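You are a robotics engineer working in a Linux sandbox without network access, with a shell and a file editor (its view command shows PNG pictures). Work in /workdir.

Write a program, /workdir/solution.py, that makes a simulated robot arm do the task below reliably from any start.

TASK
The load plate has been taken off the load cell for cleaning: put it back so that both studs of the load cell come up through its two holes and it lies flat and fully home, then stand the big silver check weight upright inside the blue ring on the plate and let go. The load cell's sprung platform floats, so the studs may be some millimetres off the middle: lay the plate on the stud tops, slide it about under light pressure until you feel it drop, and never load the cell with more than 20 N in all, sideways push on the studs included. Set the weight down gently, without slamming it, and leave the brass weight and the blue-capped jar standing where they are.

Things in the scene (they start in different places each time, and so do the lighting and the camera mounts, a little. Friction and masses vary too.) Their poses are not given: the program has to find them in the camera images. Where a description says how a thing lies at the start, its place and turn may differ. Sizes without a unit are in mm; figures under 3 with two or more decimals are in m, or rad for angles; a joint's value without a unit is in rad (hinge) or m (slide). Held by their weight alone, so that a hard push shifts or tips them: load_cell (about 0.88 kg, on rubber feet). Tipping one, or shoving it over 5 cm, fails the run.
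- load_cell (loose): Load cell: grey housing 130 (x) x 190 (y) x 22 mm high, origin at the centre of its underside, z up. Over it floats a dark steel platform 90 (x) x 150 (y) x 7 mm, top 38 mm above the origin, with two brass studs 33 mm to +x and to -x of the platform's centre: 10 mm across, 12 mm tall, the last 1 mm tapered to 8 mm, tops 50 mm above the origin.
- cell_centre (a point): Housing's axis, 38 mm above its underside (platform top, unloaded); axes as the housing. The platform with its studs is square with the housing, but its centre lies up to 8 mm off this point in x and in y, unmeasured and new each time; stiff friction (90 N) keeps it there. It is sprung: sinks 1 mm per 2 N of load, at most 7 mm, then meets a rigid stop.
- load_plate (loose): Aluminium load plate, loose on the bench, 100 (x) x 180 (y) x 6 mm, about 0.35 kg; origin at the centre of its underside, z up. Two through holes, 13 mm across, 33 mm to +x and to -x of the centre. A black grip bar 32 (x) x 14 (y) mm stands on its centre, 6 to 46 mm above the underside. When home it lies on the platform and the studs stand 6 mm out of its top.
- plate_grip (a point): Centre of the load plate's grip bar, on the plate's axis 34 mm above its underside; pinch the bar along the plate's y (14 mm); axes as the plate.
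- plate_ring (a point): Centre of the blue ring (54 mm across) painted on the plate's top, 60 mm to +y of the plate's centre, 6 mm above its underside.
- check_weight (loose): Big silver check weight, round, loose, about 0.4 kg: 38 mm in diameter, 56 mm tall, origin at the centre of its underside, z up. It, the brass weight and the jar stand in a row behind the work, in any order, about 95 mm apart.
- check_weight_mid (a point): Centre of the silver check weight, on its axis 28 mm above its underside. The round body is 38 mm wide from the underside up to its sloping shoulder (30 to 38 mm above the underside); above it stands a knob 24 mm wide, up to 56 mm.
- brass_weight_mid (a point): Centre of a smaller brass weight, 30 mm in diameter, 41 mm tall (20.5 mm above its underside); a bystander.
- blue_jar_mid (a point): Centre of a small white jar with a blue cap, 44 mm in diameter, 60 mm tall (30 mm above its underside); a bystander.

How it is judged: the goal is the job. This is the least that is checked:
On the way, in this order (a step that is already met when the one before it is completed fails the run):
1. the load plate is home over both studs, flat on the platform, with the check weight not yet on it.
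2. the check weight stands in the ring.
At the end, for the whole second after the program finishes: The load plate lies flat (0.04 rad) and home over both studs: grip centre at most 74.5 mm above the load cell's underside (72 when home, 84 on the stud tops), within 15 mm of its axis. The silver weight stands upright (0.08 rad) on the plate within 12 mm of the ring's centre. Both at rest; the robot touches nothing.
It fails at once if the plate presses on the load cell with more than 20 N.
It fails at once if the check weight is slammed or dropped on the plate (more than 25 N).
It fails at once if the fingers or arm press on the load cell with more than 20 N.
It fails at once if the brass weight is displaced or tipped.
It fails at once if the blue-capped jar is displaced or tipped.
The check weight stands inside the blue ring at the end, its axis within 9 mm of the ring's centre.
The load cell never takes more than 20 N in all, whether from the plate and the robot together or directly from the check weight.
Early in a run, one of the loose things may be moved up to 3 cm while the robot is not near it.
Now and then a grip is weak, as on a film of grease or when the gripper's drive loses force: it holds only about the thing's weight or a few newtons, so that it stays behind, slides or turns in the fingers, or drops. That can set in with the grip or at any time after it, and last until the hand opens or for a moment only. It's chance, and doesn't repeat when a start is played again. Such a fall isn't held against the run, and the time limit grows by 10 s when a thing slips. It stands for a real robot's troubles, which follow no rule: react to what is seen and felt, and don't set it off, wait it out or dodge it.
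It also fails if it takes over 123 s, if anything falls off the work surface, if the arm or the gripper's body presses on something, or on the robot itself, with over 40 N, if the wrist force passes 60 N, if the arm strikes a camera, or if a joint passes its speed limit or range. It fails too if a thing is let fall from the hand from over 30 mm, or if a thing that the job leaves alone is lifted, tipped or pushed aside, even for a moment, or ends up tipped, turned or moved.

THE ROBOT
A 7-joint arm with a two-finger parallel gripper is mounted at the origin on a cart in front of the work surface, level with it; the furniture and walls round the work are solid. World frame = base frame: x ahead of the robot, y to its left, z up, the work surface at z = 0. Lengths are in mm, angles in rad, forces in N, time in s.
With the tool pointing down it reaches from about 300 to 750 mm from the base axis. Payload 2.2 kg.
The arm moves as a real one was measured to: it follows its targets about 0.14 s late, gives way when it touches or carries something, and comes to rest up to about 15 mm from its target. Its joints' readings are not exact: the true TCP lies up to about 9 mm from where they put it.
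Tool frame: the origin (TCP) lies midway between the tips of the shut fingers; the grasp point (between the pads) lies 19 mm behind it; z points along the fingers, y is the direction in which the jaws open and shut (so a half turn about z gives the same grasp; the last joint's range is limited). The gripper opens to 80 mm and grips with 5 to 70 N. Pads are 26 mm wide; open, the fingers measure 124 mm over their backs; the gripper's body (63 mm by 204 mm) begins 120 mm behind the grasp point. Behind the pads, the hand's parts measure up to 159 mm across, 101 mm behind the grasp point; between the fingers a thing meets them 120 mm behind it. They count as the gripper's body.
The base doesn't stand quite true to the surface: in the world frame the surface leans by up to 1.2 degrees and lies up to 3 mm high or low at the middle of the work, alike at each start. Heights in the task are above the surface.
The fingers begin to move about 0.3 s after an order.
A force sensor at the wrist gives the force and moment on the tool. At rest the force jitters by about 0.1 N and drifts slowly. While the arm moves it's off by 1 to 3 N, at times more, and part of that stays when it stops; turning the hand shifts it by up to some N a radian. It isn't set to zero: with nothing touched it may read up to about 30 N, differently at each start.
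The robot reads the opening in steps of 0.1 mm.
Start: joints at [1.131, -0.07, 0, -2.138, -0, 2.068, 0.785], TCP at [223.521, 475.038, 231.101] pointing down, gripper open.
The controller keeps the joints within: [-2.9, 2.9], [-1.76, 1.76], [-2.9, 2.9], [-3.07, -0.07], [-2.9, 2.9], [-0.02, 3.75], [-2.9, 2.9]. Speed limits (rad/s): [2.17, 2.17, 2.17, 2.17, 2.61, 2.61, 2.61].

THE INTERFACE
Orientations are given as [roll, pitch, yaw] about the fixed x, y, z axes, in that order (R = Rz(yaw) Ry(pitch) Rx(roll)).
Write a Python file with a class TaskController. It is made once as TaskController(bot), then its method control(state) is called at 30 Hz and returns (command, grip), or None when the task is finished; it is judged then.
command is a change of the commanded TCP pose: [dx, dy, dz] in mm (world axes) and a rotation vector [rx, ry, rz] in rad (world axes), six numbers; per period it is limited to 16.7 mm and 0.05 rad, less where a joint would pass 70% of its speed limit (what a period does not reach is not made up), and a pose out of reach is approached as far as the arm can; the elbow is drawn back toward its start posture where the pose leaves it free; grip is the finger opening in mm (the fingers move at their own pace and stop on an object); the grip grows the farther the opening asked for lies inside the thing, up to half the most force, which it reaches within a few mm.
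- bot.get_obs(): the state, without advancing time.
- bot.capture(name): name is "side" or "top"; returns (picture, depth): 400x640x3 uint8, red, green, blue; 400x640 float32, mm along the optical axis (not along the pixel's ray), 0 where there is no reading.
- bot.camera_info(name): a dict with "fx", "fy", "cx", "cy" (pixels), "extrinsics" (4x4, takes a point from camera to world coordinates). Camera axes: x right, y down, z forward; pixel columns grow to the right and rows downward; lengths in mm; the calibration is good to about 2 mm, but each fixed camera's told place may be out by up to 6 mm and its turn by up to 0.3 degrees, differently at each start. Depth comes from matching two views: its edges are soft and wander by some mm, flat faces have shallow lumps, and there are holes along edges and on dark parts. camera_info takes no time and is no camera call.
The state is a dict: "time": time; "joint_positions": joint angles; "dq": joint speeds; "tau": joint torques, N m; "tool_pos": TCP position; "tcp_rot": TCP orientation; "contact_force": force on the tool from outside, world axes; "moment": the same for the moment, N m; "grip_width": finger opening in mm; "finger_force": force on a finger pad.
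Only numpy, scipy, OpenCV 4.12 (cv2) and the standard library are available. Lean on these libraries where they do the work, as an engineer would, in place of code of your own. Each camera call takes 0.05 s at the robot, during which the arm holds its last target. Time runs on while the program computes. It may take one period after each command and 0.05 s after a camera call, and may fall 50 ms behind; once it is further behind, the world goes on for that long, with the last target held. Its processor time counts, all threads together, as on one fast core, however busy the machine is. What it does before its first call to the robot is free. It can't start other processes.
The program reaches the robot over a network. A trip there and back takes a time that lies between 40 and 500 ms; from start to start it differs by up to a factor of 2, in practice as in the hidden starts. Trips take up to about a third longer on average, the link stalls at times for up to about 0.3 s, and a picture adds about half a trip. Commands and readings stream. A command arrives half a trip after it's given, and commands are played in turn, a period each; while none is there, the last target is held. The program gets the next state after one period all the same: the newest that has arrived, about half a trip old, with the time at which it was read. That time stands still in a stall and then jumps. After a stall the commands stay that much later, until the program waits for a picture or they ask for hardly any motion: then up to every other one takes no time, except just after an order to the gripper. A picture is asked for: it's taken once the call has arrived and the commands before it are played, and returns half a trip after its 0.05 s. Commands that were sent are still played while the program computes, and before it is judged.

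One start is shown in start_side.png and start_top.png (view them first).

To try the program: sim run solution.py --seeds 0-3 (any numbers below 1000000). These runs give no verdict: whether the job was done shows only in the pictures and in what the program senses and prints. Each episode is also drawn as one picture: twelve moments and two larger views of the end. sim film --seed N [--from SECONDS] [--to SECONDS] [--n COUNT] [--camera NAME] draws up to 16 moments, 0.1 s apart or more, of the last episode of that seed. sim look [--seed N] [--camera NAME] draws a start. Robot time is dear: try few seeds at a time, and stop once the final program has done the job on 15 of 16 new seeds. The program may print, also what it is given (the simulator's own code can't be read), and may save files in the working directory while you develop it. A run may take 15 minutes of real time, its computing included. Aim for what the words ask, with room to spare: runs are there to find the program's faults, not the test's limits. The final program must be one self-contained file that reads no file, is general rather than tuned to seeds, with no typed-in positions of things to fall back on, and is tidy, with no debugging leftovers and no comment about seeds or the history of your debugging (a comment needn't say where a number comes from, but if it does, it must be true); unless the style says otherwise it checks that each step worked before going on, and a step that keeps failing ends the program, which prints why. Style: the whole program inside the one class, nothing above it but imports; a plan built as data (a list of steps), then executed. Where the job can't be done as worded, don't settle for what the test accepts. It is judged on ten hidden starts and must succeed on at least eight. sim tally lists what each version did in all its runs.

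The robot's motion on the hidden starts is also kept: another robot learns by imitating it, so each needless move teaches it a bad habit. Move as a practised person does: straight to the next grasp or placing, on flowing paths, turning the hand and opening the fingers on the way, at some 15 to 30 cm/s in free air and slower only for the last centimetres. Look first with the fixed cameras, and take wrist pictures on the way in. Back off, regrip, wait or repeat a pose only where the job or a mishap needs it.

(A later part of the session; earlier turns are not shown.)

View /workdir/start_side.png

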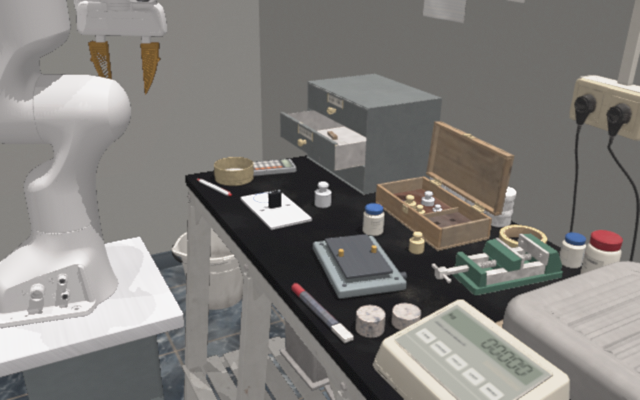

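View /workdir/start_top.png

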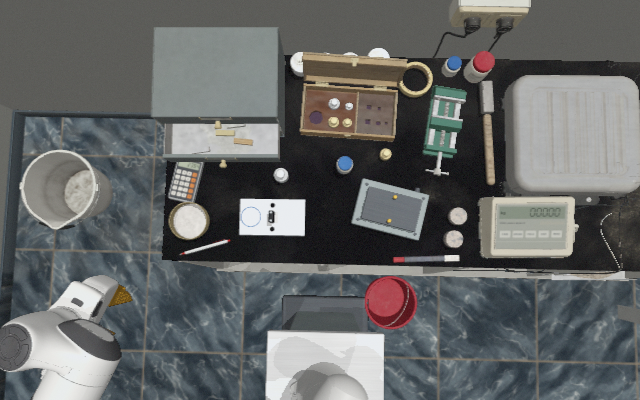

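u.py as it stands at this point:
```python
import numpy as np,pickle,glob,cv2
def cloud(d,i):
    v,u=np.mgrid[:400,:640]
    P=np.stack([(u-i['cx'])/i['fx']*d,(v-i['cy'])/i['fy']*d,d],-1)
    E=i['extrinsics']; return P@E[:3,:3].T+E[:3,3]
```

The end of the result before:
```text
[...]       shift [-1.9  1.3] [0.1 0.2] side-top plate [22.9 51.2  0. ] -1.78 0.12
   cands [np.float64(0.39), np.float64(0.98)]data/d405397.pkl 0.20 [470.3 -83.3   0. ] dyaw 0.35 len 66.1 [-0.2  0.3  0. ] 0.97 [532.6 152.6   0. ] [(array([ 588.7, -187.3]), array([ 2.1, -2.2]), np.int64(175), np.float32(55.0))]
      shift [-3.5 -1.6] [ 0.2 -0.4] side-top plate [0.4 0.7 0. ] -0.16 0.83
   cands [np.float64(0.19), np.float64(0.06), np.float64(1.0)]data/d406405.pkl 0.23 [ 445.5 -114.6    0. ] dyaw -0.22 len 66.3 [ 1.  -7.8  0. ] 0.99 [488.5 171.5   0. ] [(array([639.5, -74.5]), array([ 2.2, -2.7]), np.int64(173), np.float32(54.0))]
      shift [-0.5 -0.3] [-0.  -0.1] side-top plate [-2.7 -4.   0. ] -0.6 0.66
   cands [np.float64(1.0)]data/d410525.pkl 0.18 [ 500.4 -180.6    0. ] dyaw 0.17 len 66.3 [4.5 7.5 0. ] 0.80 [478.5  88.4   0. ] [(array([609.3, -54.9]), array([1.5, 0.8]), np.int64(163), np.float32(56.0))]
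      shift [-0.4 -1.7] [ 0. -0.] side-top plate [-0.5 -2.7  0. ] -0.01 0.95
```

```bash
cd /workdir; python3 - <<'E'
from u import *
D=pickle.load(open('data/d404377.pkl','rb'))
a=D['top',0][0][180:240,270:330];print(a.mean(2)[20:34,20:42].astype(int))
E
cat per.py | sed 's/^class Per:/import pickle\nclass Per:/' > exp1.py; cat >> exp1.py <<'E'

class TaskController(Per):
    def __init__(s,bot):
        s.bot=bot;s.log=[];s.pics=[];s.st=bot.get_obs()
        s.cmd=np.r_[s.st['tool_pos'],s.st['tcp_rot'][2]];s.sent=s.cmd.copy();s.grip=80;s.tag=''
        s.gen=s.run()
    def snap(s,c):
        im,d=s.bot.capture(c);s.pics.append((c,s.tag,im,d,s.bot.get_obs()));return im,d
    def move(s,to,T):
        a=s.cmd.copy();n=int(T*30)
        for i in range(1,n+1):
            u=i/n;s.cmd=a+(np.array(to)-a)*u**3*(10-15*u+6*u*u);yield
    def lin(s,d,T):
        n=int(T*30)
        for i in range(n):
            s.cmd=s.cmd+np.array(d)/n;yield
    def wait(s,T):
        for i in range(int(T*30)):yield
    def pose(s):
        return np.r_[s.st['tool_pos'],s.st['tcp_rot'][2]]
    def fix(s,to):
        yield from s.wait(.8)
        yield from s.move(s.cmd+np.array(to)-s.pose(),.5)
        yield from s.wait(.8)
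    def run(s):
        s.cams={};V={}
        for c in('top','side'):
            im,d=s.snap(c);s.cams[c],pl=s.level(s.bot.camera_info(c),im,d);V[c]=s.view(s.cams[c],im,d)
        cell=s.find_cell(V['top']);p,R,q=s.find_plate(V['top']);yaw=np.arctan2(R[1,0],R[0,0])
        yaw=(yaw-cell[1]+np.pi/2)%np.pi-np.pi/2+cell[1]
        s.info=(cell,p,yaw);print(s.info)
        s.grip=45;s.tag='app'
        yield from s.move([p[0],p[1],100,yaw],2.5)
        yield from s.fix([p[0],p[1],100,yaw]);s.tag='down'
        yield from s.move(s.cmd-[0,0,35,0],1);yield from s.wait(.6)
        s.snap('side');s.snap('top')
        yield from s.move(s.cmd-[0,0,43,0],1);yield from s.fix([p[0],p[1],22,yaw])
        s.grip=0;s.tag='grip';yield from s.wait(1.5);z0=s.pose()[2];s.snap('side')
        s.tag='lift';yield from s.move(s.cmd+[0,0,90,0],1.2);yield from s.wait(.8)
        c=cell[0];s.tag='carry'
        yield from s.move([c[0],c[1]+30,s.cmd[2],cell[1]],2);yield from s.fix([c[0],c[1]+30,z0+90,cell[1]])
        s.snap('side');s.snap('top');s.tag='low'
        yield from s.move(s.cmd+[0,-20,-28,0],1);yield from s.fix([c[0],c[1]+10,z0+62,cell[1]]);s.snap('side')
        s.tag='free'
        for d in([6,0,0,0],[0,6,0,0],[-6,0,0,0],[0,-6,0,0]):yield from s.lin(d,1)
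        yield from s.wait(.7)
        f0=s.st['contact_force'][2];s.tag='touch'
        for i in range(150):
            if s.st['contact_force'][2]-f0>4:break
            s.cmd[2]-=.2;yield
        yield from s.wait(1);s.snap('side');s.tag='slide'
        for i in range(150):
            s.cmd[1]-=.12;yield
        yield from s.wait(1);s.snap('side')
        s.grip=40;s.tag='open';yield from s.wait(1.2);yield from s.move(s.cmd+[0,0,60,0],1);yield from s.wait(.5);s.snap('side');s.snap('top')
    def control(s,st):
        s.st=st
        try:next(s.gen)
        except StopIteration:
            pickle.dump((s.log,s.pics,s.cams,s.info),open('data/e%d.pkl'%int(s.bot.camera_info('top')['extrinsics'][0,3]*1000),'wb'));return None
        d=s.cmd-s.sent;s.sent=s.cmd.copy();s.log.append((s.tag,s.cmd.copy(),s.grip,st))
        return [*d[:3],0,0,d[3]],s.grip
E
sim run exp1.py --seeds 9-10
```

```text
[[250 250 249 250 251 251 250 250 250 251 251 250 250 250 251 251 251 251
  250 250 250 250]
 [250 250 250 251 251 252 250 250 250 251 251 250 250 250 251 251 251 251
  244 228 250 250]
 [250 250 250 250 251 251 251 250 250 251 252 251 251 250 251 251 251 251
  251 249 251 250]
 [250 249 250 251 251 251 251 251 244 219 219 218 219 218 219 229 251 251
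  251 250 250 250]
 [250 250 250 239 156 118 118 119 118 106 106 107 109 106 108 156 228 251
  251 251 246 220]
 [214 250 251 235 126 172 162 101 101  99 100  99 126 180 186 119 206 251
  251 248 226 105]
 [128 206 250 235 160 227 214 134 104 108 109 109 144 207 214 119 184 251
  251 240 178  73]
 [105 196 250 235 114 160 168 108 106 109 117 116 131 159 148  98 183 250
  251 239 172  72]
 [124 209 250 239 160  87  90  84  80  80  82  81  81  82  83  86 183 251
  251 247 224 122]
 [200 248 250 251 242 200 108 110 111 107 125 156 157 157 158 187 237 251
  251 250 247 229]
 [249 249 250 251 250 246 233 231 230 230 232 231 232 231 233 234 238 250
  251 250 250 249]
 [250 249 250 251 251 248 235 234 232 235 236 233 234 234 236 237 239 251
  250 250 250 250]
 [250 249 250 251 251 248 235 233 234 234 235 234 234 233 237 236 238 251
  251 250 250 250]
 [250 249 250 251 251 251 246 238 248 249 250 249 249 249 251 251 250 251
  251 250 250 250]]
seed 9: ran (45.44 s, 0.12 s of it while the program computed)
  peaks (forces smoothed over 0.04 s; joint_speed as a share of its limit): {'wrist_N': 42.98, 'joint_speed': 0.22}
  printed:
       cands [np.float64(0.06), np.float64(0.99)]((array([ 451.29935993, -152.86047501,    0.        ]), np.float64(0.21199712511064217), np.float64(65.72580714339938), array([ 457.53551585, -148.39494436,    0.        ]), np.float64(0.20976753788554897), np.float64(0.5985915492957746)), array([454.11434137, 108.94841057,   0.        ]), np.float64(0.41715642707061085))
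seed 10: ran (44.89 s, 0.07 s of it while the program computed)
  peaks (forces smoothed over 0.04 s; joint_speed as a share of its limit): {'wrist_N': 4.99, 'joint_speed': 0.19}
  printed:
       cands [np.float64(0.37), np.float64(1.0)]((array([ 482.2564948 , -130.26587163,    0.        ]), np.float64(-0.18206916099632134), np.float64(66.13946076931603), array([ 483.94244662, -124.17491109,    0.        ]), np.float64(-0.17652771676967163), np.float64(0.6408450704225352)), array([443.23246347, 157.48877961,   0.        ]), np.float64(-0.12248782498384783))
seed 9 drawn, picture: /workdir/pics/film_32_9.png
seed 10 drawn, picture: /workdir/pics/film_32_10.png
2 run
```

```bash
cd /workdir; ls data/e*; cat > l.py <<'E'
import sys
from u import *
np.set_printoptions(precision=1,suppress=True,linewidth=200)
log,pics,cams,info=pickle.load(open(sys.argv[1],'rb'))
f0=log[0][3]['contact_force'];m0=log[0][3]['moment']
for i,(tag,cmd,g,st) in enumerate(log):
    if i%int(sys.argv[2])==0:
        r=st['tcp_rot'];print(i,tag,'%.2f'%st['time'],cmd[:3],st['tool_pos']-cmd[:3],np.degrees([r[0]%(2*np.pi)-np.pi,r[1],r[2]-cmd[3]]),'F',st['contact_force']-f0,'M',(st['moment']-m0)*1000//1,'%.1f %.1f'%(st['grip_width'],st['finger_force']))
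E
python3 l.py data/e378101.pkl 6
```

View /workdir/pics/film_32_9.png

```text
data/e378101.pkl
data/e393067.pkl
0 app 0.00 [223.9 475.  230.9] [-0.  0.  0.] [0. 0. 0.] F [0. 0. 0.] M [0. 0. 0.] 80.5 0.0
6 app 0.89 [225.6 472.5 230. ] [-1.6  2.6  0.9] [0.  0.  0.3] F [ 0. -0. -0.] M [ 1. -5. -4.] 80.5 0.0
12 app 1.09 [233.  460.6 225.7] [-9.  14.4  5.2] [0.  0.  1.6] F [-0.1 -0.1  0. ] M [ 0. 10.  6.] 80.5 0.0
18 app 1.29 [248.6 435.8 216.9] [-22.6  37.3  13.1] [0.  0.1 4.1] F [-0.3  0.4  0.1] M [48. 11.  5.] 75.0 0.0
24 app 1.49 [272.3 398.2 203.4] [-38.7  65.8  19.9] [0.1 0.7 7.1] F [-0.3  0.7 -0.1] M [87. 38.  0.] 55.7 0.0
30 app 1.69 [302.4 350.3 186.3] [-50.8  92.9  24.5] [0.2 1.1 9.5] F [-0.9 -0.4  0.5] M [115.   1.   8.] 45.2 0.0
36 app 1.89 [336.2 296.6 167.1] [-58.5 109.6  29.8] [ 0.4  1.2 10.9] F [0.2 0.1 1. ] M [88.  2. 21.] 45.0 0.0
42 app 2.09 [370.2 242.4 147.7] [-60.4 113.8  32.9] [ 0.2  1.2 11.2] F [-0.3  0.  -0.3] M [ 56. -22.  33.] 45.0 0.0
48 app 2.28 [401.2 193.2 130.1] [-58.7 109.1  32.4] [ 0.2  1.1 10.8] F [-0.9 -1.3  0.3] M [ 28. -47.  42.] 45.0 0.0
54 app 2.48 [426.1 153.6 116. ] [-51.5  92.   28.5] [0.3 0.9 9.2] F [-0.5 -0.7  0.1] M [-15. -61.  43.] 45.0 0.0
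60 app 2.67 [443.  126.6 106.3] [-43.3  70.4  26.6] [0.6 0.3 7. ] F [-0.7 -2.3  0.9] M [-51. -20.  54.] 45.0 0.0
66 app 2.89 [451.7 112.7 101.3] [-28.2  40.1  18.3] [ 0.4 -0.   4. ] F [-0.4 -1.   0.7] M [-79. -51.  49.] 45.0 0.0
72 app 3.09 [454.1 109.  100. ] [-17.6  15.3   7. ] [-0.2  0.1  1.7] F [-1.6 -2.9 -0.5] M [-67. -11.  73.] 45.0 0.0
78 app 3.29 [454.1 108.9 100. ] [-9.5  0.9  1.3] [-0.4  0.3  0.2] F [-1.5 -2.4 -0.3] M [-34. -33.  70.] 45.0 0.0
84 app 3.49 [454.1 108.9 100. ] [-6.3 -2.8  0.1] [-0.5  0.3 -0.2] F [-1.3 -2.2 -0.4] M [  6. -20.  76.] 45.0 0.0
90 app 3.69 [454.1 108.9 100. ] [-6.2 -1.6  0.3] [-0.5  0.3 -0.2] F [-1.5 -1.9 -0.3] M [34.  9. 74.] 45.0 0.0
96 app 3.89 [454.1 108.9 100. ] [-6.2 -1.4  0.5] [-0.5  0.3 -0.2] F [-1.3 -2.1 -0.5] M [42. -5. 71.] 45.0 0.0
102 app 4.08 [454.9 109.1  99.9] [-6.8 -1.8  0.7] [-0.6  0.3 -0.3] F [-1.1 -1.7 -0.4] M [22.  4. 62.] 45.0 0.0
108 app 4.28 [458.9 110.1  99.6] [-10.9  -2.8   1.1] [-0.6  0.3 -0.5] F [-1.4 -1.7 -0.4] M [24. -3. 75.] 45.0 0.0
114 app 4.49 [460.2 110.5  99.5] [-11.6  -3.    1.2] [-0.6  0.2 -0.5] F [-1.6 -1.7 -0.2] M [22. 29. 75.] 45.0 0.0
120 app 4.68 [460.2 110.5  99.5] [-8.5 -2.2  1.3] [-0.6  0.2 -0.3] F [-1.3 -2.2 -0. ] M [35. -3. 80.] 45.0 0.0
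126 app 4.89 [460.2 110.5  99.5] [-6.2 -1.9  0.5] [-0.6  0.2 -0.3] F [-1.3 -1.6  0.1] M [27.  5. 69.] 45.0 0.0
132 app 5.08 [460.2 110.5  99.5] [-6.  -1.9  0.1] [-0.7  0.3 -0.3] F [-1.7 -1.8 -0.1] M [37. -1. 78.] 45.0 0.0
138 down 5.29 [460.2 110.5  99.4] [-5.9 -1.9  0.2] [-0.7  0.3 -0.3] F [-1.6 -1.9  0. ] M [36.  2. 68.] 45.0 0.0
144 down 5.49 [460.2 110.5  96.4] [-5.9 -1.9  3.2] [-0.7  0.3 -0.3] F [-1.7 -1.9 -0.1] M [31.  1. 77.] 45.0 0.0
150 down 5.68 [460.2 110.5  86.3] [-5.9 -2.  13.4] [-0.7  0.3 -0.3] F [-1.5 -2.  -0. ] M [33.  1. 80.] 45.0 0.0
156 down 5.89 [460.2 110.5  73.6] [-5.5 -1.8 24.1] [-0.7  0.3 -0.3] F [-1.4 -2.2 -0.2] M [30.  7. 81.] 45.0 0.0
162 down 6.09 [460.2 110.5  65.7] [-3.7 -1.3 23.8] [-0.7  0.2 -0.3] F [-0.9 -1.9  0.2] M [29.  2. 73.] 45.0 0.0
168 down 6.29 [460.2 110.5  64.5] [-2.2 -1.1 12. ] [-0.7  0.3 -0.3] F [-1.7 -2.  -0.3] M [35. -3. 77.] 45.0 0.0
174 down 6.49 [460.2 110.5  64.5] [-2.  -1.3  2.3] [-0.7  0.5 -0.3] F [-0.7 -1.5 -0.4] M [33.  4. 67.] 45.0 0.0
180 down 6.69 [460.2 110.5  64.5] [-2.1 -1.4  0.3] [-0.7  0.6 -0.3] F [-1.4 -1.8 -0.2] M [ 42. -18.  67.] 45.0 0.0
186 down 6.88 [460.2 110.5  64.4] [-2.  -1.3  0.3] [-0.7  0.6 -0.3] F [-1.5 -1.8 -0.2] M [39.  1. 71.] 45.0 0.0
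192 down 7.85 [460.2 110.5  60.7] [-2.  -1.2  4. ] [-0.7  0.6 -0.3] F [-1.4 -1.9 -0.2] M [32. -5. 83.] 45.0 0.0
198 down 8.05 [460.2 110.5  48.3] [-1.9 -1.1 16.5] [-0.7  0.5 -0.3] F [-1.3 -2.  -0.4] M [42. -6. 75.] 45.0 0.0
204 down 8.25 [460.2 110.5  32.7] [-0.9 -0.9 30.6] [-0.7  0.4 -0.3] F [-1.1 -2.1  0.5] M [28. -2. 72.] 45.0 0.0
210 down 8.46 [460.2 110.5  23. ] [ 0.  -0.6 29.2] [-0.7  0.2 -0.2] F [-1.6 -2.1 -0.6] M [38. -6. 73.] 45.0 0.0
216 down 8.64 [460.2 110.5  21.5] [ 1.  -0.2 26.2] [-0.6  0.1 -0.1] F [-5.9 -3.  16.6] M [-101. 1646.  174.] 45.0 8.4
222 down 8.86 [460.2 110.5  21.5] [ 1.1 -0.2 26.1] [-0.6 -0.  -0. ] F [-6.4 -3.5 18. ] M [-215. 1918.  192.] 45.0 9.1
228 down 9.05 [460.2 110.5  21.5] [ 1.1 -0.2 26. ] [-0.6 -0.  -0. ] F [-6.5 -3.6 18.1] M [-238. 1952.  192.] 45.0 9.2
234 down 9.25 [460.2 110.5  21.5] [ 1.1 -0.2 26. ] [-0.5 -0.  -0. ] F [-6.6 -3.6 18.3] M [-247. 1952.  190.] 45.0 9.2
240 down 9.46 [460.2 110.5  21.4] [ 1.1 -0.2 26.1] [-0.5 -0.  -0. ] F [-6.6 -3.6 18.3] M [-255. 1942.  192.] 45.0 9.2
246 down 9.66 [457.1 109.9  10.3] [ 4.3  0.4 37.1] [-0.5 -0.1  0. ] F [-6.7 -3.7 18.3] M [-258. 1960.  197.] 45.0 9.2
252 down 9.85 [453.1 109.1  -3.5] [ 8.2  1.1 50.8] [-0.5 -0.1  0.2] F [-6.7 -4.  19.8] M [-272. 2035.  206.] 45.0 9.8
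258 down 10.06 [453.  109.1  -4. ] [ 8.5  1.2 49.8] [-0.6 -0.5  0.2] F [-11.4  -5.3  36.3] M [-394. 3587.  308.] 45.0 18.3
264 down 10.26 [453.  109.1  -4. ] [ 8.5  1.3 49.4] [-0.5 -0.7  0.2] F [-12.7  -5.8  41. ] M [-426. 4084.  346.] 45.0 20.6
270 down 10.46 [453.  109.1  -4. ] [ 8.5  1.3 49.4] [-0.5 -0.8  0.2] F [-12.7  -6.   41.1] M [-436. 4070.  345.] 45.0 20.7
276 down 10.64 [453.  109.1  -4. ] [ 9.1  1.5 49.6] [-0.5 -0.9  0.2] F [-10.7  -5.3  37.9] M [-208. 3433.  298.] 45.0 19.4
282 grip 10.86 [453.  109.1  -4. ] [11.1  2.2 49.8] [-0.6 -1.4  0.3] F [-10.6  -5.2  38.2] M [-215. 3291.  297.] 45.0 19.1
288 grip 11.04 [453.  109.1  -4. ] [11.3  2.2 49.8] [-0.6 -1.4  0.3] F [-10.6  -5.1  37.6] M [-233. 3254.  295.] 45.0 18.9
294 grip 11.26 [453.  109.1  -4. ] [11.3  2.2 49.8] [-0.6 -1.4  0.3] F [-10.6  -5.2  37.7] M [-231. 3258.  295.] 45.0 18.9
300 grip 11.44 [453.  109.1  -4. ] [10.8  6.9 49.9] [-0.4 -1.6  0.4] F [-10.4  -0.6  35.9] M [1023. 3100.  208.] 33.4 17.9
306 grip 11.66 [453.  109.1  -4. ] [11.7 13.9 50.4] [-0.3 -2.2  0.8] F [-8.9  1.9 30.7] M [1604. 2185.  138.] 11.9 15.7
312 grip 11.86 [453.  109.1  -4. ] [14.2 12.5 50.3] [-0.4 -2.6  0.6] F [-6.9 -2.  30.2] M [ 204. 1564.   10.] 0.6 21.1
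318 grip 12.05 [453.  109.1  -4. ] [ 4.1  4.3 24.3] [-0.2 -1.   0. ] F [-1.9 -3.3 -0.4] M [-67. 115.  70.] 0.5 0.0
324 lift 12.26 [453.  109.1  -4. ] [ 3.2  3.  13.5] [-0.2 -0.7 -0.1] F [-2.3 -3.1 10.9] M [-164.  359.   99.] 0.5 6.3
330 lift 12.83 [453.  109.1   0.8] [3.3 3.  8.6] [-0.2 -0.7 -0.1] F [-3.5 -3.1 12.2] M [-219.  663.   91.] 0.5 6.4
336 lift 13.03 [453.  109.1  18.8] [ 3.3  3.  -9.3] [-0.2 -0.7 -0.1] F [-3.4 -2.9 12.2] M [-198.  673.  101.] 0.5 6.4
342 lift 13.24 [453.  109.1  45.7] [  3.3   3.  -35.9] [-0.2 -0.7 -0.1] F [-2.5 -3.   6.6] M [-135.  328.  102.] 0.5 3.9
348 lift 13.43 [453.  109.1  70.7] [  1.4   2.6 -58.5] [-0.1 -0.1 -0.1] F [-2.2 -2.  -1.1] M [ 6. 24. 73.] 0.5 0.0
354 lift 13.64 [453.  109.1  84.1] [  1.4   3.2 -51.7] [ 0.1  0.4 -0.1] F [-1.1 -2.2 -0.6] M [  9. -18.  69.] 0.5 0.0
360 lift 13.84 [453.  109.1  86. ] [  2.8   4.1 -24.7] [ 0.2  0.2 -0. ] F [-1.5 -1.8 -0.2] M [ 10. -19.  79.] 0.5 0.0
366 lift 14.04 [453.  109.1  86. ] [ 2.2  4.3 -7.9] [ 0.2 -0.1 -0. ] F [-1.6 -1.7  0.4] M [ 0.  1. 72.] 0.5 0.0
372 lift 14.22 [453.  109.1  86. ] [ 2.   4.2 -5.6] [ 0.2 -0.2 -0.1] F [-1.4 -1.9 -0.1] M [-1. -2. 68.] 0.5 0.0
378 lift 14.43 [453.  109.1  86. ] [ 1.9  4.  -5.6] [ 0.2 -0.1 -0.1] F [-1.2 -2.  -0.4] M [-9.  3. 78.] 0.5 0.0
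384 carry 14.63 [453.  109.1  86. ] [ 1.9  3.9 -5.6] [ 0.2 -0.1 -0.1] F [-1.2 -2.  -0.4] M [ 0. -2. 77.] 0.5 0.0
390 carry 14.84 [453.  106.1  86. ] [ 2.   6.9 -5.6] [ 0.2 -0.1  0.1] F [-1.4 -2.1 -0.5] M [ -7. -14.  79.] 0.5 0.0
396 carry 15.02 [452.9  92.5  86. ] [ 2.1 20.3 -5.6] [ 0.2 -0.1  0.7] F [-1.2 -1.8 -0.3] M [ 3.  0. 84.] 0.5 0.0
402 carry 15.24 [452.7  66.   86. ] [ 2.7 44.3 -5.7] [ 0.2 -0.1  1.8] F [-1.9 -1.6 -0.4] M [44.  7. 76.] 0.5 0.0
408 carry 15.43 [452.4  28.7  86. ] [ 5.  70.7 -5.8] [ 0.2 -0.   2.7] F [-1.7 -1.5 -0.9] M [96. 12. 75.] 0.5 0.0
414 carry 15.64 [452.1 -14.1  86. ] [ 7.9 85.3 -7.2] [0.3 0.2 3.3] F [-1.6 -1.7  0.4] M [ 66. -13.  79.] 0.5 0.0
420 carry 15.84 [451.8 -55.8  86. ] [ 8.7 87.6 -7.8] [0.4 0.3 3.5] F [-1.8 -1.9  0.2] M [ 18. -14.  66.] 0.5 0.0
426 carry 16.04 [451.5 -90.   86. ] [ 8.5 77.4 -7. ] [0.4 0.3 3. ] F [-2.3 -1.9 -0.3] M [-11. -17.  85.] 0.5 0.0
432 carry 16.24 [ 451.4 -112.2   86. ] [ 5.6 57.4 -6.9] [0.4 0.2 2. ] F [-1.7 -2.6 -0.2] M [-52. -37.  88.] 0.5 0.0
438 carry 16.44 [ 451.3 -121.7   86. ] [ 0.7 33.9 -6.8] [0.4 0.2 0.8] F [-1.9 -1.8 -0.6] M [-85.   7.  83.] 0.5 0.0
444 carry 16.62 [ 451.3 -122.9   86. ] [-1.2 15.7 -5.3] [ 0.3 -0.  -0.1] F [-2.2 -2.4 -0.3] M [-73.  14.  88.] 0.5 0.0
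450 carry 16.84 [ 451.3 -122.9   86. ] [-1.3  5.6 -3.7] [ 0.2 -0.2 -0.7] F [-2.2 -2.6 -0. ] M [-46.   7.  87.] 0.5 0.0
456 carry 17.04 [ 451.3 -122.9   86. ] [-1.4  4.2 -3.6] [ 0.2 -0.3 -0.8] F [-2.1 -2.6 -0.4] M [-5. 10. 96.] 0.5 0.0
462 carry 17.24 [ 451.3 -122.9   86. ] [-1.2  4.9 -3.5] [ 0.2 -0.3 -0.7] F [-2.  -2.3 -0.5] M [  3.   8. 104.] 0.5 0.0
468 carry 17.42 [ 451.3 -122.9   86.1] [-1.2  4.9 -3.6] [ 0.2 -0.3 -0.7] F [-1.9 -2.5 -0.3] M [-1. 14. 89.] 0.5 0.0
474 carry 17.64 [ 451.8 -125.    93.5] [ -1.7   6.9 -11. ] [ 0.2 -0.2 -1. ] F [-2.  -2.3 -0.1] M [ 2. 17. 98.] 0.5 0.0
480 carry 17.84 [ 452.5 -127.7  102.8] [ -2.2   9.4 -20.1] [ 0.2 -0.3 -1.3] F [-2.2 -2.2 -0.4] M [12. 20. 98.] 0.5 0.0
486 carry 18.04 [ 452.5 -127.8  103.1] [ -0.5   7.4 -17. ] [ 0.2 -0.1 -1.1] F [-1.9 -2.6 -0.5] M [20. 18. 98.] 0.5 0.0
492 carry 18.24 [ 452.5 -127.8  103.1] [  2.5   4.  -10.1] [ 0.3 -0.1 -0.9] F [-2.  -2.5  0.2] M [-35. -16.  85.] 0.5 0.0
498 carry 18.44 [ 452.5 -127.8  103.1] [ 2.9  3.6 -8.3] [ 0.3 -0.1 -0.8] F [-2.1 -2.4 -0.3] M [-17.   6.  92.] 0.5 0.0
504 carry 18.63 [ 452.5 -127.8  103.1] [ 2.9  3.9 -8.3] [ 0.3 -0.1 -0.8] F [-2.1 -2.2 -0.5] M [-9.  0. 89.] 0.5 0.0
510 low 19.57 [ 452.5 -128.1  102.5] [ 2.9  4.2 -7.8] [ 0.3 -0.1 -0.8] F [-1.9 -2.2 -0.3] M [-17.  15.  88.] 0.5 0.0
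516 low 19.77 [ 452.5 -132.    97.2] [ 2.9  8.  -2.4] [ 0.3 -0.1 -0.8] F [-1.9 -2.3 -0.5] M [-5.  5. 95.] 0.5 0.0
522 low 19.97 [ 452.5 -139.    87.3] [ 2.7 14.6  7.4] [ 0.3 -0.1 -0.8] F [-2.1 -2.  -0.4] M [17. -6. 94.] 0.5 0.0
528 low 20.17 [ 452.5 -145.3   78.5] [ 1.7 17.3 16.3] [ 0.2 -0.1 -0.7] F [-1.5 -2.  -0.1] M [14. -4. 90.] 0.5 0.0
534 low 20.37 [ 452.5 -147.7   75.2] [-0.3 12.8 15.9] [ 0.3  0.  -0.7] F [-2.6 -1.8  0.1] M [-3. 11. 95.] 0.5 0.0
540 low 20.57 [ 452.5 -147.8   75.1] [-1.3  6.   6.6] [ 0.2  0.2 -0.7] F [-1.8 -2.1 -0.4] M [-25.   3.  97.] 0.5 0.0
546 low 20.76 [ 452.5 -147.8   75.1] [-2.2  3.4  0.8] [ 0.2  0.4 -0.7] F [-2.  -2.6 -0.3] M [-10.  -5. 100.] 0.5 0.0
552 low 20.86 [ 452.5 -147.8   75.1] [-2.2  3.6  0.3] [ 0.2  0.4 -0.6] F [-2.  -2.3 -0. ] M [18. 19. 97.] 0.5 0.0
558 low 21.17 [ 452.5 -147.8   75.1] [-2.   4.1  0.4] [ 0.2  0.4 -0.6] F [-2.  -2.3 -0.3] M [-4. -7. 94.] 0.5 0.0
564 low 21.37 [ 452.6 -147.7   74.6] [-2.1  4.   0.8] [ 0.2  0.4 -0.6] F [-2.1 -2.4 -0.3] M [13. -6. 92.] 0.5 0.0
570 low 21.57 [ 453.1 -147.1   72. ] [-2.6  3.4  3.4] [ 0.2  0.4 -0.5] F [-2.  -2.4 -0.3] M [-2. -9. 99.] 0.5 0.0
576 low 21.76 [ 453.3 -146.9   71.2] [-2.7  3.3  4.3] [ 0.2  0.3 -0.5] F [-2.1 -2.3 -0.3] M [ 4. -5. 87.] 0.5 0.0
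582 low 21.97 [ 453.3 -146.9   71.2] [-2.1  3.4  4.1] [ 0.2  0.3 -0.5] F [-2.1 -2.2 -0.1] M [ -3. -18.  96.] 0.5 0.0
588 low 22.16 [ 453.3 -146.9   71.2] [-1.8  3.8  2.6] [ 0.2  0.3 -0.4] F [-2.  -2.1 -0. ] M [11.  1. 99.] 0.5 0.0
594 low 22.37 [ 453.3 -146.9   71.2] [-1.9  3.9  1.7] [ 0.2  0.3 -0.4] F [-2.  -2.3 -0.4] M [ -3.  -8. 101.] 0.5 0.0
600 free 22.56 [ 453.5 -146.9   71.2] [-2.1  3.8  1.7] [ 0.2  0.3 -0.4] F [-2.  -2.2 -0.4] M [-5. -9. 98.] 0.5 0.0
606 free 23.25 [ 454.7 -146.9   71.2] [-3.3  3.9  1.7] [ 0.2  0.3 -0.4] F [-2.2 -2.2 -0.3] M [ 0. -6. 95.] 0.5 0.0
612 free 23.43 [ 455.9 -146.9   71.2] [-4.4  3.9  1.7] [ 0.2  0.3 -0.4] F [-2.1 -2.  -0.4] M [-14. -11.  88.] 0.5 0.0
618 free 23.65 [ 457.1 -146.9   71.2] [-5.3  4.2  1.7] [ 0.2  0.3 -0.4] F [-2.  -2.3 -0.2] M [-4. -6. 97.] 0.5 0.0
624 free 23.84 [ 458.3 -146.9   71.2] [-6.3  4.5  1.6] [ 0.2  0.2 -0.3] F [-2.  -2.4 -0.4] M [ -1. -15.  96.] 0.5 0.0
630 free 24.05 [ 459.3 -146.7   71.2] [-7.   4.6  1.3] [ 0.2  0.2 -0.3] F [-2.1 -2.5 -0.2] M [  4.  -8. 108.] 0.5 0.0
636 free 24.25 [ 459.3 -145.5   71.2] [-6.7  3.6  1.1] [ 0.2  0.2 -0.2] F [-2.2 -2.4 -0.4] M [-4.  2. 89.] 0.5 0.0
642 free 24.45 [ 459.3 -144.3   71.2] [-6.   2.7  1.1] [ 0.2  0.2 -0.2] F [-1.8 -2.3 -0.3] M [-3. -9. 96.] 0.5 0.0
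648 free 24.65 [ 459.3 -143.1   71.2] [-5.7  2.4  1. ] [ 0.2  0.2 -0.1] F [-2.1 -2.4 -0.1] M [  2.   2. 105.] 0.5 0.0
654 free 24.82 [ 459.3 -141.9   71.2] [-5.4  2.1  1. ] [0.2 0.2 0. ] F [-2.1 -2.2 -0.3] M [ 5. -1. 98.] 0.5 0.0
660 free 25.05 [ 459.1 -140.9   71.2] [-4.9  2.2  1. ] [0.2 0.2 0.2] F [-2.2 -2.3 -0.4] M [ 2.  0. 94.] 0.5 0.0
666 free 25.25 [ 457.9 -140.9   71.2] [-3.4  3.2  1. ] [0.2 0.2 0.3] F [-2.2 -2.4 -0.2] M [ 0.  3. 89.] 0.5 0.0
672 free 25.45 [ 456.7 -140.9   71.2] [-2.   3.9  1. ] [0.2 0.2 0.4] F [-2.1 -2.2 -0.1] M [ 0. -2. 97.] 0.5 0.0
678 free 25.65 [ 455.5 -140.9   71.2] [-0.9  3.6  1. ] [0.2 0.2 0.3] F [-2.1 -2.3 -0.2] M [-2. -6. 93.] 0.5 0.0
684 free 25.84 [ 454.3 -140.9   71.2] [0.2 3.2 1. ] [0.2 0.2 0.3] F [-2.2 -2.5 -0.5] M [-4. -9. 92.] 0.5 0.0
690 free 26.05 [ 453.3 -141.1   71.2] [1.1 3.1 1. ] [0.2 0.2 0.3] F [-2.1 -2.4 -0.3] M [ -5. -10.  94.] 0.5 0.0
696 free 26.25 [ 453.3 -142.3   71.2] [1.  4.1 1. ] [0.2 0.2 0.2] F [-2.2 -2.3 -0.3] M [  2.  -6. 100.] 0.5 0.0
702 free 26.45 [ 453.3 -143.5   71.2] [0.9 4.8 1. ] [0.2 0.2 0.2] F [-1.9 -2.2 -0.2] M [ 1.  0. 87.] 0.5 0.0
708 free 26.64 [ 453.3 -144.7   71.2] [0.7 5.2 1. ] [0.2 0.2 0.1] F [-2.2 -2.1 -0.3] M [-10.  -7. 103.] 0.5 0.0
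714 free 26.85 [ 453.3 -145.9   71.2] [0.3 5.4 1. ] [ 0.2  0.2 -0.1] F [-2.1 -1.9 -0.3] M [-14.  -3.  94.] 0.5 0.0
720 free 27.05 [ 453.3 -146.9   71.2] [0.  5.4 1. ] [ 0.2  0.2 -0.2] F [-2.2 -2.3  0. ] M [ -7.   6. 101.] 0.5 0.0
726 free 27.24 [ 453.3 -146.9   71.2] [-0.2  4.5  1. ] [ 0.2  0.2 -0.3] F [-2.3 -2.  -0.1] M [ 4. -4. 95.] 0.5 0.0
732 free 27.44 [ 453.3 -146.9   71.2] [-0.5  3.7  1. ] [ 0.2  0.2 -0.4] F [-1.9 -2.2 -0.2] M [-18.   2.  91.] 0.5 0.0
738 free 27.63 [ 453.3 -146.9   71.2] [-0.5  3.6  1. ] [ 0.2  0.2 -0.4] F [-2.  -2.1 -0.1] M [ 0. -3. 84.] 0.5 0.0
744 touch 27.85 [ 453.3 -146.9   70.4] [-0.5  3.6  1.8] [ 0.2  0.2 -0.4] F [-1.9 -2.1 -0.3] M [-3.  0. 72.] 0.5 0.0
750 touch 28.05 [ 453.3 -146.9   69.2] [-0.5  3.6  3. ] [ 0.2  0.2 -0.4] F [-1.8 -2.  -0.3] M [ 5. -2. 78.] 0.5 0.0
756 touch 28.25 [ 453.3 -146.9   68. ] [-0.5  3.6  4.2] [ 0.2  0.2 -0.4] F [-1.9 -2.  -0.2] M [-7. -2. 85.] 0.5 0.0
762 touch 28.44 [ 453.3 -146.9   66.8] [-0.8  3.7  4.8] [ 0.2  0.2 -0.4] F [-1.9 -2.3  0.1] M [ 7. -4. 82.] 0.5 0.0
768 touch 28.64 [ 453.3 -146.9   65.6] [-0.8  3.7  4.9] [ 0.2  0.3 -0.4] F [-1.9 -2.1 -0.3] M [ 0. -4. 96.] 0.5 0.0
774 touch 28.85 [ 453.3 -146.9   64.4] [-0.7  3.6  4.7] [ 0.2  0.3 -0.4] F [-2.2 -2.3 -0.5] M [  0. -10.  85.] 0.5 0.0
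780 touch 29.05 [ 453.3 -146.9   63.2] [-0.6  3.6  4.7] [ 0.2  0.3 -0.4] F [-2.  -2.2 -0.5] M [ -1. -12.  88.] 0.5 0.0
786 touch 29.24 [ 453.3 -146.9   62. ] [-0.5  3.5  4.8] [ 0.2  0.3 -0.4] F [-2.1 -2.3 -0.2] M [-6.  1. 96.] 0.5 0.0
792 touch 29.45 [ 453.3 -146.9   60.8] [-0.4  3.5  4.8] [ 0.2  0.3 -0.4] F [-2.1 -2.1 -0.2] M [-1. -4. 98.] 0.5 0.0
798 touch 29.65 [ 453.3 -146.9   59.6] [-0.2  3.4  4.9] [ 0.2  0.3 -0.4] F [-2.1 -2.5  0.2] M [-3.  8. 90.] 0.5 0.0
804 touch 29.85 [ 453.3 -146.9   58.4] [-0.1  3.4  4.9] [ 0.2  0.3 -0.4] F [-2.3 -2.3 -0.1] M [  5. -13.  98.] 0.5 0.0
810 touch 30.05 [ 453.3 -146.9   57.2] [-0.   3.3  4.9] [ 0.2  0.3 -0.4] F [-2.  -2.  -0.3] M [ -2.  -5. 102.] 0.5 0.0
816 touch 30.25 [ 453.3 -146.9   56. ] [0.1 3.3 4.9] [ 0.2  0.3 -0.4] F [-1.9 -2.   0. ] M [-2. -6. 99.] 0.5 0.0
822 touch 30.45 [ 453.3 -146.9   54.8] [0.2 3.2 4.9] [ 0.2  0.3 -0.4] F [-2.1 -2.3 -0. ] M [  2. -10.  93.] 0.5 0.0
828 touch 30.64 [ 453.3 -146.9   53.6] [0.3 3.2 5. ] [ 0.2  0.3 -0.4] F [-1.8 -2.2 -0.2] M [ 4. -7. 99.] 0.5 0.0
834 touch 30.85 [ 453.3 -146.9   52.4] [0.4 3.1 5. ] [ 0.2  0.3 -0.4] F [-2.  -2.2 -0. ] M [-3. -6. 92.] 0.5 0.0
840 touch 31.05 [ 453.3 -146.9   51.2] [0.5 3.1 5. ] [ 0.2  0.3 -0.4] F [-2.  -1.9 -0.3] M [  0. -18.  89.] 0.5 0.0
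846 touch 31.25 [ 453.3 -146.9   50. ] [0.5 3.1 5. ] [ 0.2  0.3 -0.4] F [-2.2 -2.  -0.2] M [  8. -15.  94.] 0.5 0.0
852 touch 31.44 [ 453.3 -146.9   48.8] [0.6 3.  5.1] [ 0.2  0.3 -0.4] F [-2.6 -2.4  0.1] M [ 3.  1. 90.] 0.5 0.0
858 touch 31.65 [ 453.3 -146.9   47.6] [0.6 3.  5. ] [ 0.2  0.3 -0.4] F [-2.2 -2.  -0.2] M [  3.  -6. 102.] 0.5 0.0
864 touch 31.84 [ 453.3 -146.9   46.4] [0.6 3.  5.1] [ 0.2  0.3 -0.4] F [-2.3 -2.4 -0.3] M [12. -9. 99.] 0.5 0.0
870 touch 32.05 [ 453.3 -146.9   45.2] [0.6 3.  5. ] [ 0.2  0.3 -0.4] F [-1.8 -2.2 -0.4] M [  3. -13.  92.] 0.5 0.0
876 touch 32.24 [ 453.3 -146.9   44. ] [0.6 3.  5.1] [ 0.2  0.3 -0.4] F [-2.1 -2.2 -0.4] M [-4. -3. 90.] 0.5 0.0
882 touch 32.45 [ 453.3 -146.9   42.8] [0.7 2.9 5. ] [ 0.2  0.3 -0.4] F [-2.1 -2.2 -0.1] M [ 0. -7. 92.] 0.5 0.0
888 touch 32.62 [ 453.3 -146.9   41.6] [0.7 2.9 5.2] [ 0.2  0.3 -0.4] F [-2.4 -2.1 -0.1] M [-1. -6. 97.] 0.5 0.0
894 touch 32.84 [ 453.3 -146.9   41.2] [0.7 2.9 4.4] [ 0.2  0.3 -0.4] F [-1.9 -2.5 -0.2] M [ 2.  7. 95.] 0.5 0.0
900 touch 33.05 [ 453.3 -146.9   41.2] [0.7 2.9 3.2] [ 0.2  0.3 -0.4] F [-1.9 -2.4 -0.2] M [13. -6. 94.] 0.5 0.0
906 touch 33.25 [ 453.3 -146.9   41.2] [0.6 2.9 2.4] [ 0.2  0.4 -0.4] F [-1.9 -2.7 -0.5] M [ -2. -16.  99.] 0.5 0.0
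912 touch 33.45 [ 453.3 -146.9   41.2] [0.6 2.9 2.4] [ 0.2  0.4 -0.4] F [-2.  -2.7 -0.4] M [ 6.  0. 99.] 0.5 0.0
918 touch 33.64 [ 453.3 -146.9   41.2] [0.6 2.9 2.4] [ 0.2  0.4 -0.4] F [-1.9 -2.6 -0.4] M [  7.  -2. 100.] 0.5 0.0
924 slide 34.24 [ 453.3 -147.4   41.2] [0.6 3.4 2.4] [ 0.2  0.4 -0.4] F [-2.  -2.7 -0.4] M [  7. -14.  96.] 0.5 0.0
930 slide 34.44 [ 453.3 -148.1   41.2] [0.6 4.1 2.4] [ 0.2  0.4 -0.4] F [-2.  -2.7 -0.4] M [ 14. -16.  91.] 0.5 0.0
936 slide 34.64 [ 453.3 -148.8   41.2] [0.5 4.5 2.4] [ 0.2  0.4 -0.4] F [-1.9 -2.4 -0.4] M [ -7. -17.  97.] 0.5 0.0
942 slide 34.83 [ 453.3 -149.6   41.2] [0.4 4.7 2.4] [ 0.2  0.3 -0.5] F [-1.7 -2.5 -0.5] M [-3. -9. 86.] 0.5 0.0
948 slide 35.04 [ 453.3 -150.3   41.2] [0.2 4.8 2.4] [ 0.2  0.3 -0.6] F [-1.6 -2.5 -0.6] M [-2. -9. 88.] 0.5 0.0
954 slide 35.25 [ 453.3 -151.    41.2] [0.1 5.  2.4] [ 0.2  0.3 -0.6] F [-2.  -2.3 -0.4] M [ 6. -8. 92.] 0.5 0.0
960 slide 35.44 [ 453.3 -151.7   41.2] [-0.1  5.2  2.4] [ 0.2  0.3 -0.7] F [-2.2 -2.3 -0.5] M [  5. -14.  96.] 0.5 0.0
966 slide 35.63 [ 453.3 -152.4   41.2] [-0.2  5.3  2.4] [ 0.2  0.3 -0.7] F [-2.2 -2.3 -0.4] M [ 3.  2. 93.] 0.5 0.0
972 slide 35.84 [ 453.3 -153.2   41.2] [-0.4  5.4  2.4] [ 0.2  0.3 -0.7] F [-2.2 -2.  -0.4] M [ 0. -8. 92.] 0.5 0.0
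978 slide 36.04 [ 453.3 -153.9   41.2] [-0.6  5.5  2.4] [ 0.2  0.3 -0.7] F [-2.4 -2.1 -0.3] M [ -9. -17.  90.] 0.5 0.0
984 slide 36.25 [ 453.3 -154.6   41.2] [-0.8  5.6  2.3] [ 0.2  0.3 -0.7] F [-2.1 -2.1 -0.3] M [ -5. -12.  95.] 0.5 0.0
990 slide 36.44 [ 453.3 -155.3   41.2] [-0.9  5.7  2.3] [ 0.2  0.3 -0.7] F [-2.3 -2.3 -0.1] M [  2. -11.  97.] 0.5 0.0
996 slide 36.64 [ 453.3 -156.    41.2] [-1.1  5.8  2.3] [ 0.2  0.3 -0.6] F [-2.3 -2.1 -0.3] M [-5.  1. 90.] 0.5 0.0
1002 slide 36.85 [ 453.3 -156.8   41.2] [-1.2  6.1  2.2] [ 0.2  0.3 -0.6] F [-2.3 -2.2 -0.3] M [-1. -9. 95.] 0.5 0.0
1008 slide 37.05 [ 453.3 -157.5   41.2] [-1.4  6.4  2.2] [ 0.2  0.3 -0.6] F [-2.  -2.  -0.2] M [ 9. -5. 94.] 0.5 0.0
1014 slide 37.24 [ 453.3 -158.2   41.2] [-1.6  6.5  2.2] [ 0.2  0.3 -0.6] F [-2.3 -2.1 -0.1] M [ 0.  0. 99.] 0.5 0.0
1020 slide 37.44 [ 453.3 -158.9   41.2] [-1.7  6.6  2.2] [ 0.2  0.3 -0.6] F [-1.9 -2.  -0.1] M [-4. -3. 90.] 0.5 0.0
1026 slide 37.64 [ 453.3 -159.6   41.2] [-1.9  6.7  2.1] [ 0.2  0.3 -0.6] F [-1.9 -2.1 -0.4] M [ -6. -12.  87.] 0.5 0.0
1032 slide 37.85 [ 453.3 -160.4   41.2] [-2.1  6.8  2.1] [ 0.2  0.3 -0.6] F [-1.7 -2.  -0.4] M [ -4. -12. 101.] 0.5 0.0
1038 slide 38.02 [ 453.3 -161.1   41.2] [-2.3  6.9  2.1] [ 0.2  0.3 -0.6] F [-1.8 -2.1 -0.3] M [-4. -6. 92.] 0.5 0.0
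1044 slide 38.23 [ 453.3 -161.8   41.2] [-2.5  7.   2. ] [ 0.2  0.3 -0.6] F [-1.9 -2.1 -0.3] M [-1. -7. 86.] 0.5 0.0
1050 slide 38.44 [ 453.3 -162.5   41.2] [-2.7  7.1  2. ] [ 0.2  0.3 -0.6] F [-1.8 -2.2 -0.5] M [-9. -7. 92.] 0.5 0.0
1056 slide 38.65 [ 453.3 -163.2   41.2] [-2.9  7.1  2. ] [ 0.2  0.3 -0.6] F [-2.  -2.3 -0.4] M [-1. -4. 93.] 0.5 0.0
1062 slide 38.85 [ 453.3 -164.    41.2] [-3.1  7.2  1.9] [ 0.2  0.3 -0.6] F [-1.9 -2.1 -0.3] M [ 0. -5. 92.] 0.5 0.0
1068 slide 39.04 [ 453.3 -164.7   41.2] [-3.3  7.3  1.9] [ 0.2  0.3 -0.6] F [-1.9 -2.1 -0.3] M [-1. -6. 92.] 0.5 0.0
1074 slide 39.25 [ 453.3 -164.9   41.2] [-3.5  6.9  1.9] [ 0.2  0.3 -0.6] F [-1.8 -2.3 -0.2] M [-11.   1.  98.] 0.5 0.0
1080 slide 39.44 [ 453.3 -164.9   41.2] [-3.7  6.3  1.8] [ 0.2  0.3 -0.6] F [-1.9 -2.2 -0.3] M [-3. -2. 90.] 0.5 0.0
1086 slide 39.64 [ 453.3 -164.9   41.2] [-3.9  5.7  1.8] [ 0.2  0.3 -0.6] F [-2.  -2.4 -0.2] M [-3.  0. 93.] 0.5 0.0
1092 slide 39.85 [ 453.3 -164.9   41.2] [-3.9  5.6  1.8] [ 0.2  0.3 -0.6] F [-2.  -2.2 -0.3] M [-1. -4. 99.] 0.5 0.0
1098 slide 40.05 [ 453.3 -164.9   41.2] [-3.9  5.6  1.8] [ 0.2  0.3 -0.6] F [-2.  -2.2 -0.3] M [ 9. -2. 85.] 0.5 0.0
1104 open 40.63 [ 453.3 -164.9   41.2] [-4.   5.5  1.8] [ 0.2  0.3 -0.6] F [-2.  -2.3 -0.1] M [  4.  -1. 110.] 0.5 0.0
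1110 open 40.83 [ 453.3 -164.9   41.2] [-4.   5.5  1.8] [ 0.2  0.3 -0.6] F [-2.1 -2.2 -0.2] M [-5. -4. 88.] 0.5 0.0
1116 open 41.04 [ 453.3 -164.9   41.2] [-4.   5.4  1.8] [ 0.2  0.3 -0.6] F [-2.1 -2.3 -0.2] M [ 1. -8. 96.] 0.5 0.0
1122 open 41.24 [ 453.3 -164.9   41.2] [-4.   5.4  1.8] [ 0.2  0.3 -0.7] F [-2.1 -2.3 -0.1] M [-4. -3. 88.] 15.4 0.0
1128 open 41.42 [ 453.3 -164.9   41.2] [-4.   5.4  1.8] [ 0.2  0.3 -0.7] F [-2.1 -2.2 -0.2] M [  0.  -3. 102.] 33.6 0.0
1134 open 41.64 [ 453.3 -164.9   41.2] [-4.   5.3  1.8] [ 0.2  0.3 -0.7] F [-2.  -2.3 -0.2] M [ 3.  4. 99.] 39.9 0.0
1140 open 41.83 [ 453.3 -164.9   42.3] [-4.   5.3  0.6] [ 0.2  0.3 -0.7] F [-2.  -2.2 -0.2] M [ 4.  5. 83.] 40.0 0.0
1146 open 42.03 [ 453.3 -164.9   53.8] [ -4.    5.3 -10.8] [ 0.2  0.3 -0.7] F [-2.  -2.2 -0.3] M [-3. -5. 94.] 40.0 0.0
1152 open 42.23 [ 453.3 -164.9   74.9] [ -3.9   5.2 -31.9] [ 0.1  0.3 -0.7] F [-2.4 -2.1 -0.2] M [13. 15. 95.] 40.0 0.0
1158 open 42.44 [ 453.3 -164.9   93.9] [ -0.3   4.  -47.1] [ 0.1  0.1 -0.7] F [-1.9 -2.  -0.9] M [ -2.  -7. 101.] 40.0 0.0
1164 open 42.63 [ 453.3 -164.9  101. ] [  2.6   3.1 -38.9] [ 0.2  0.2 -0.7] F [-2.1 -1.5  0.2] M [ -1. -22.  94.] 40.0 0.0
1170 open 42.84 [ 453.3 -164.9  101.2] [  4.    2.8 -16.3] [ 0.1  0.  -0.7] F [-1.3 -2.1  0.2] M [-12. -15.  88.] 40.0 0.0
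1176 open 43.02 [ 453.3 -164.9  101.2] [ 3.7  3.  -6.4] [ 0.  -0.2 -0.7] F [-2.1 -2.2  0.1] M [-1.  8. 89.] 40.0 0.0
```

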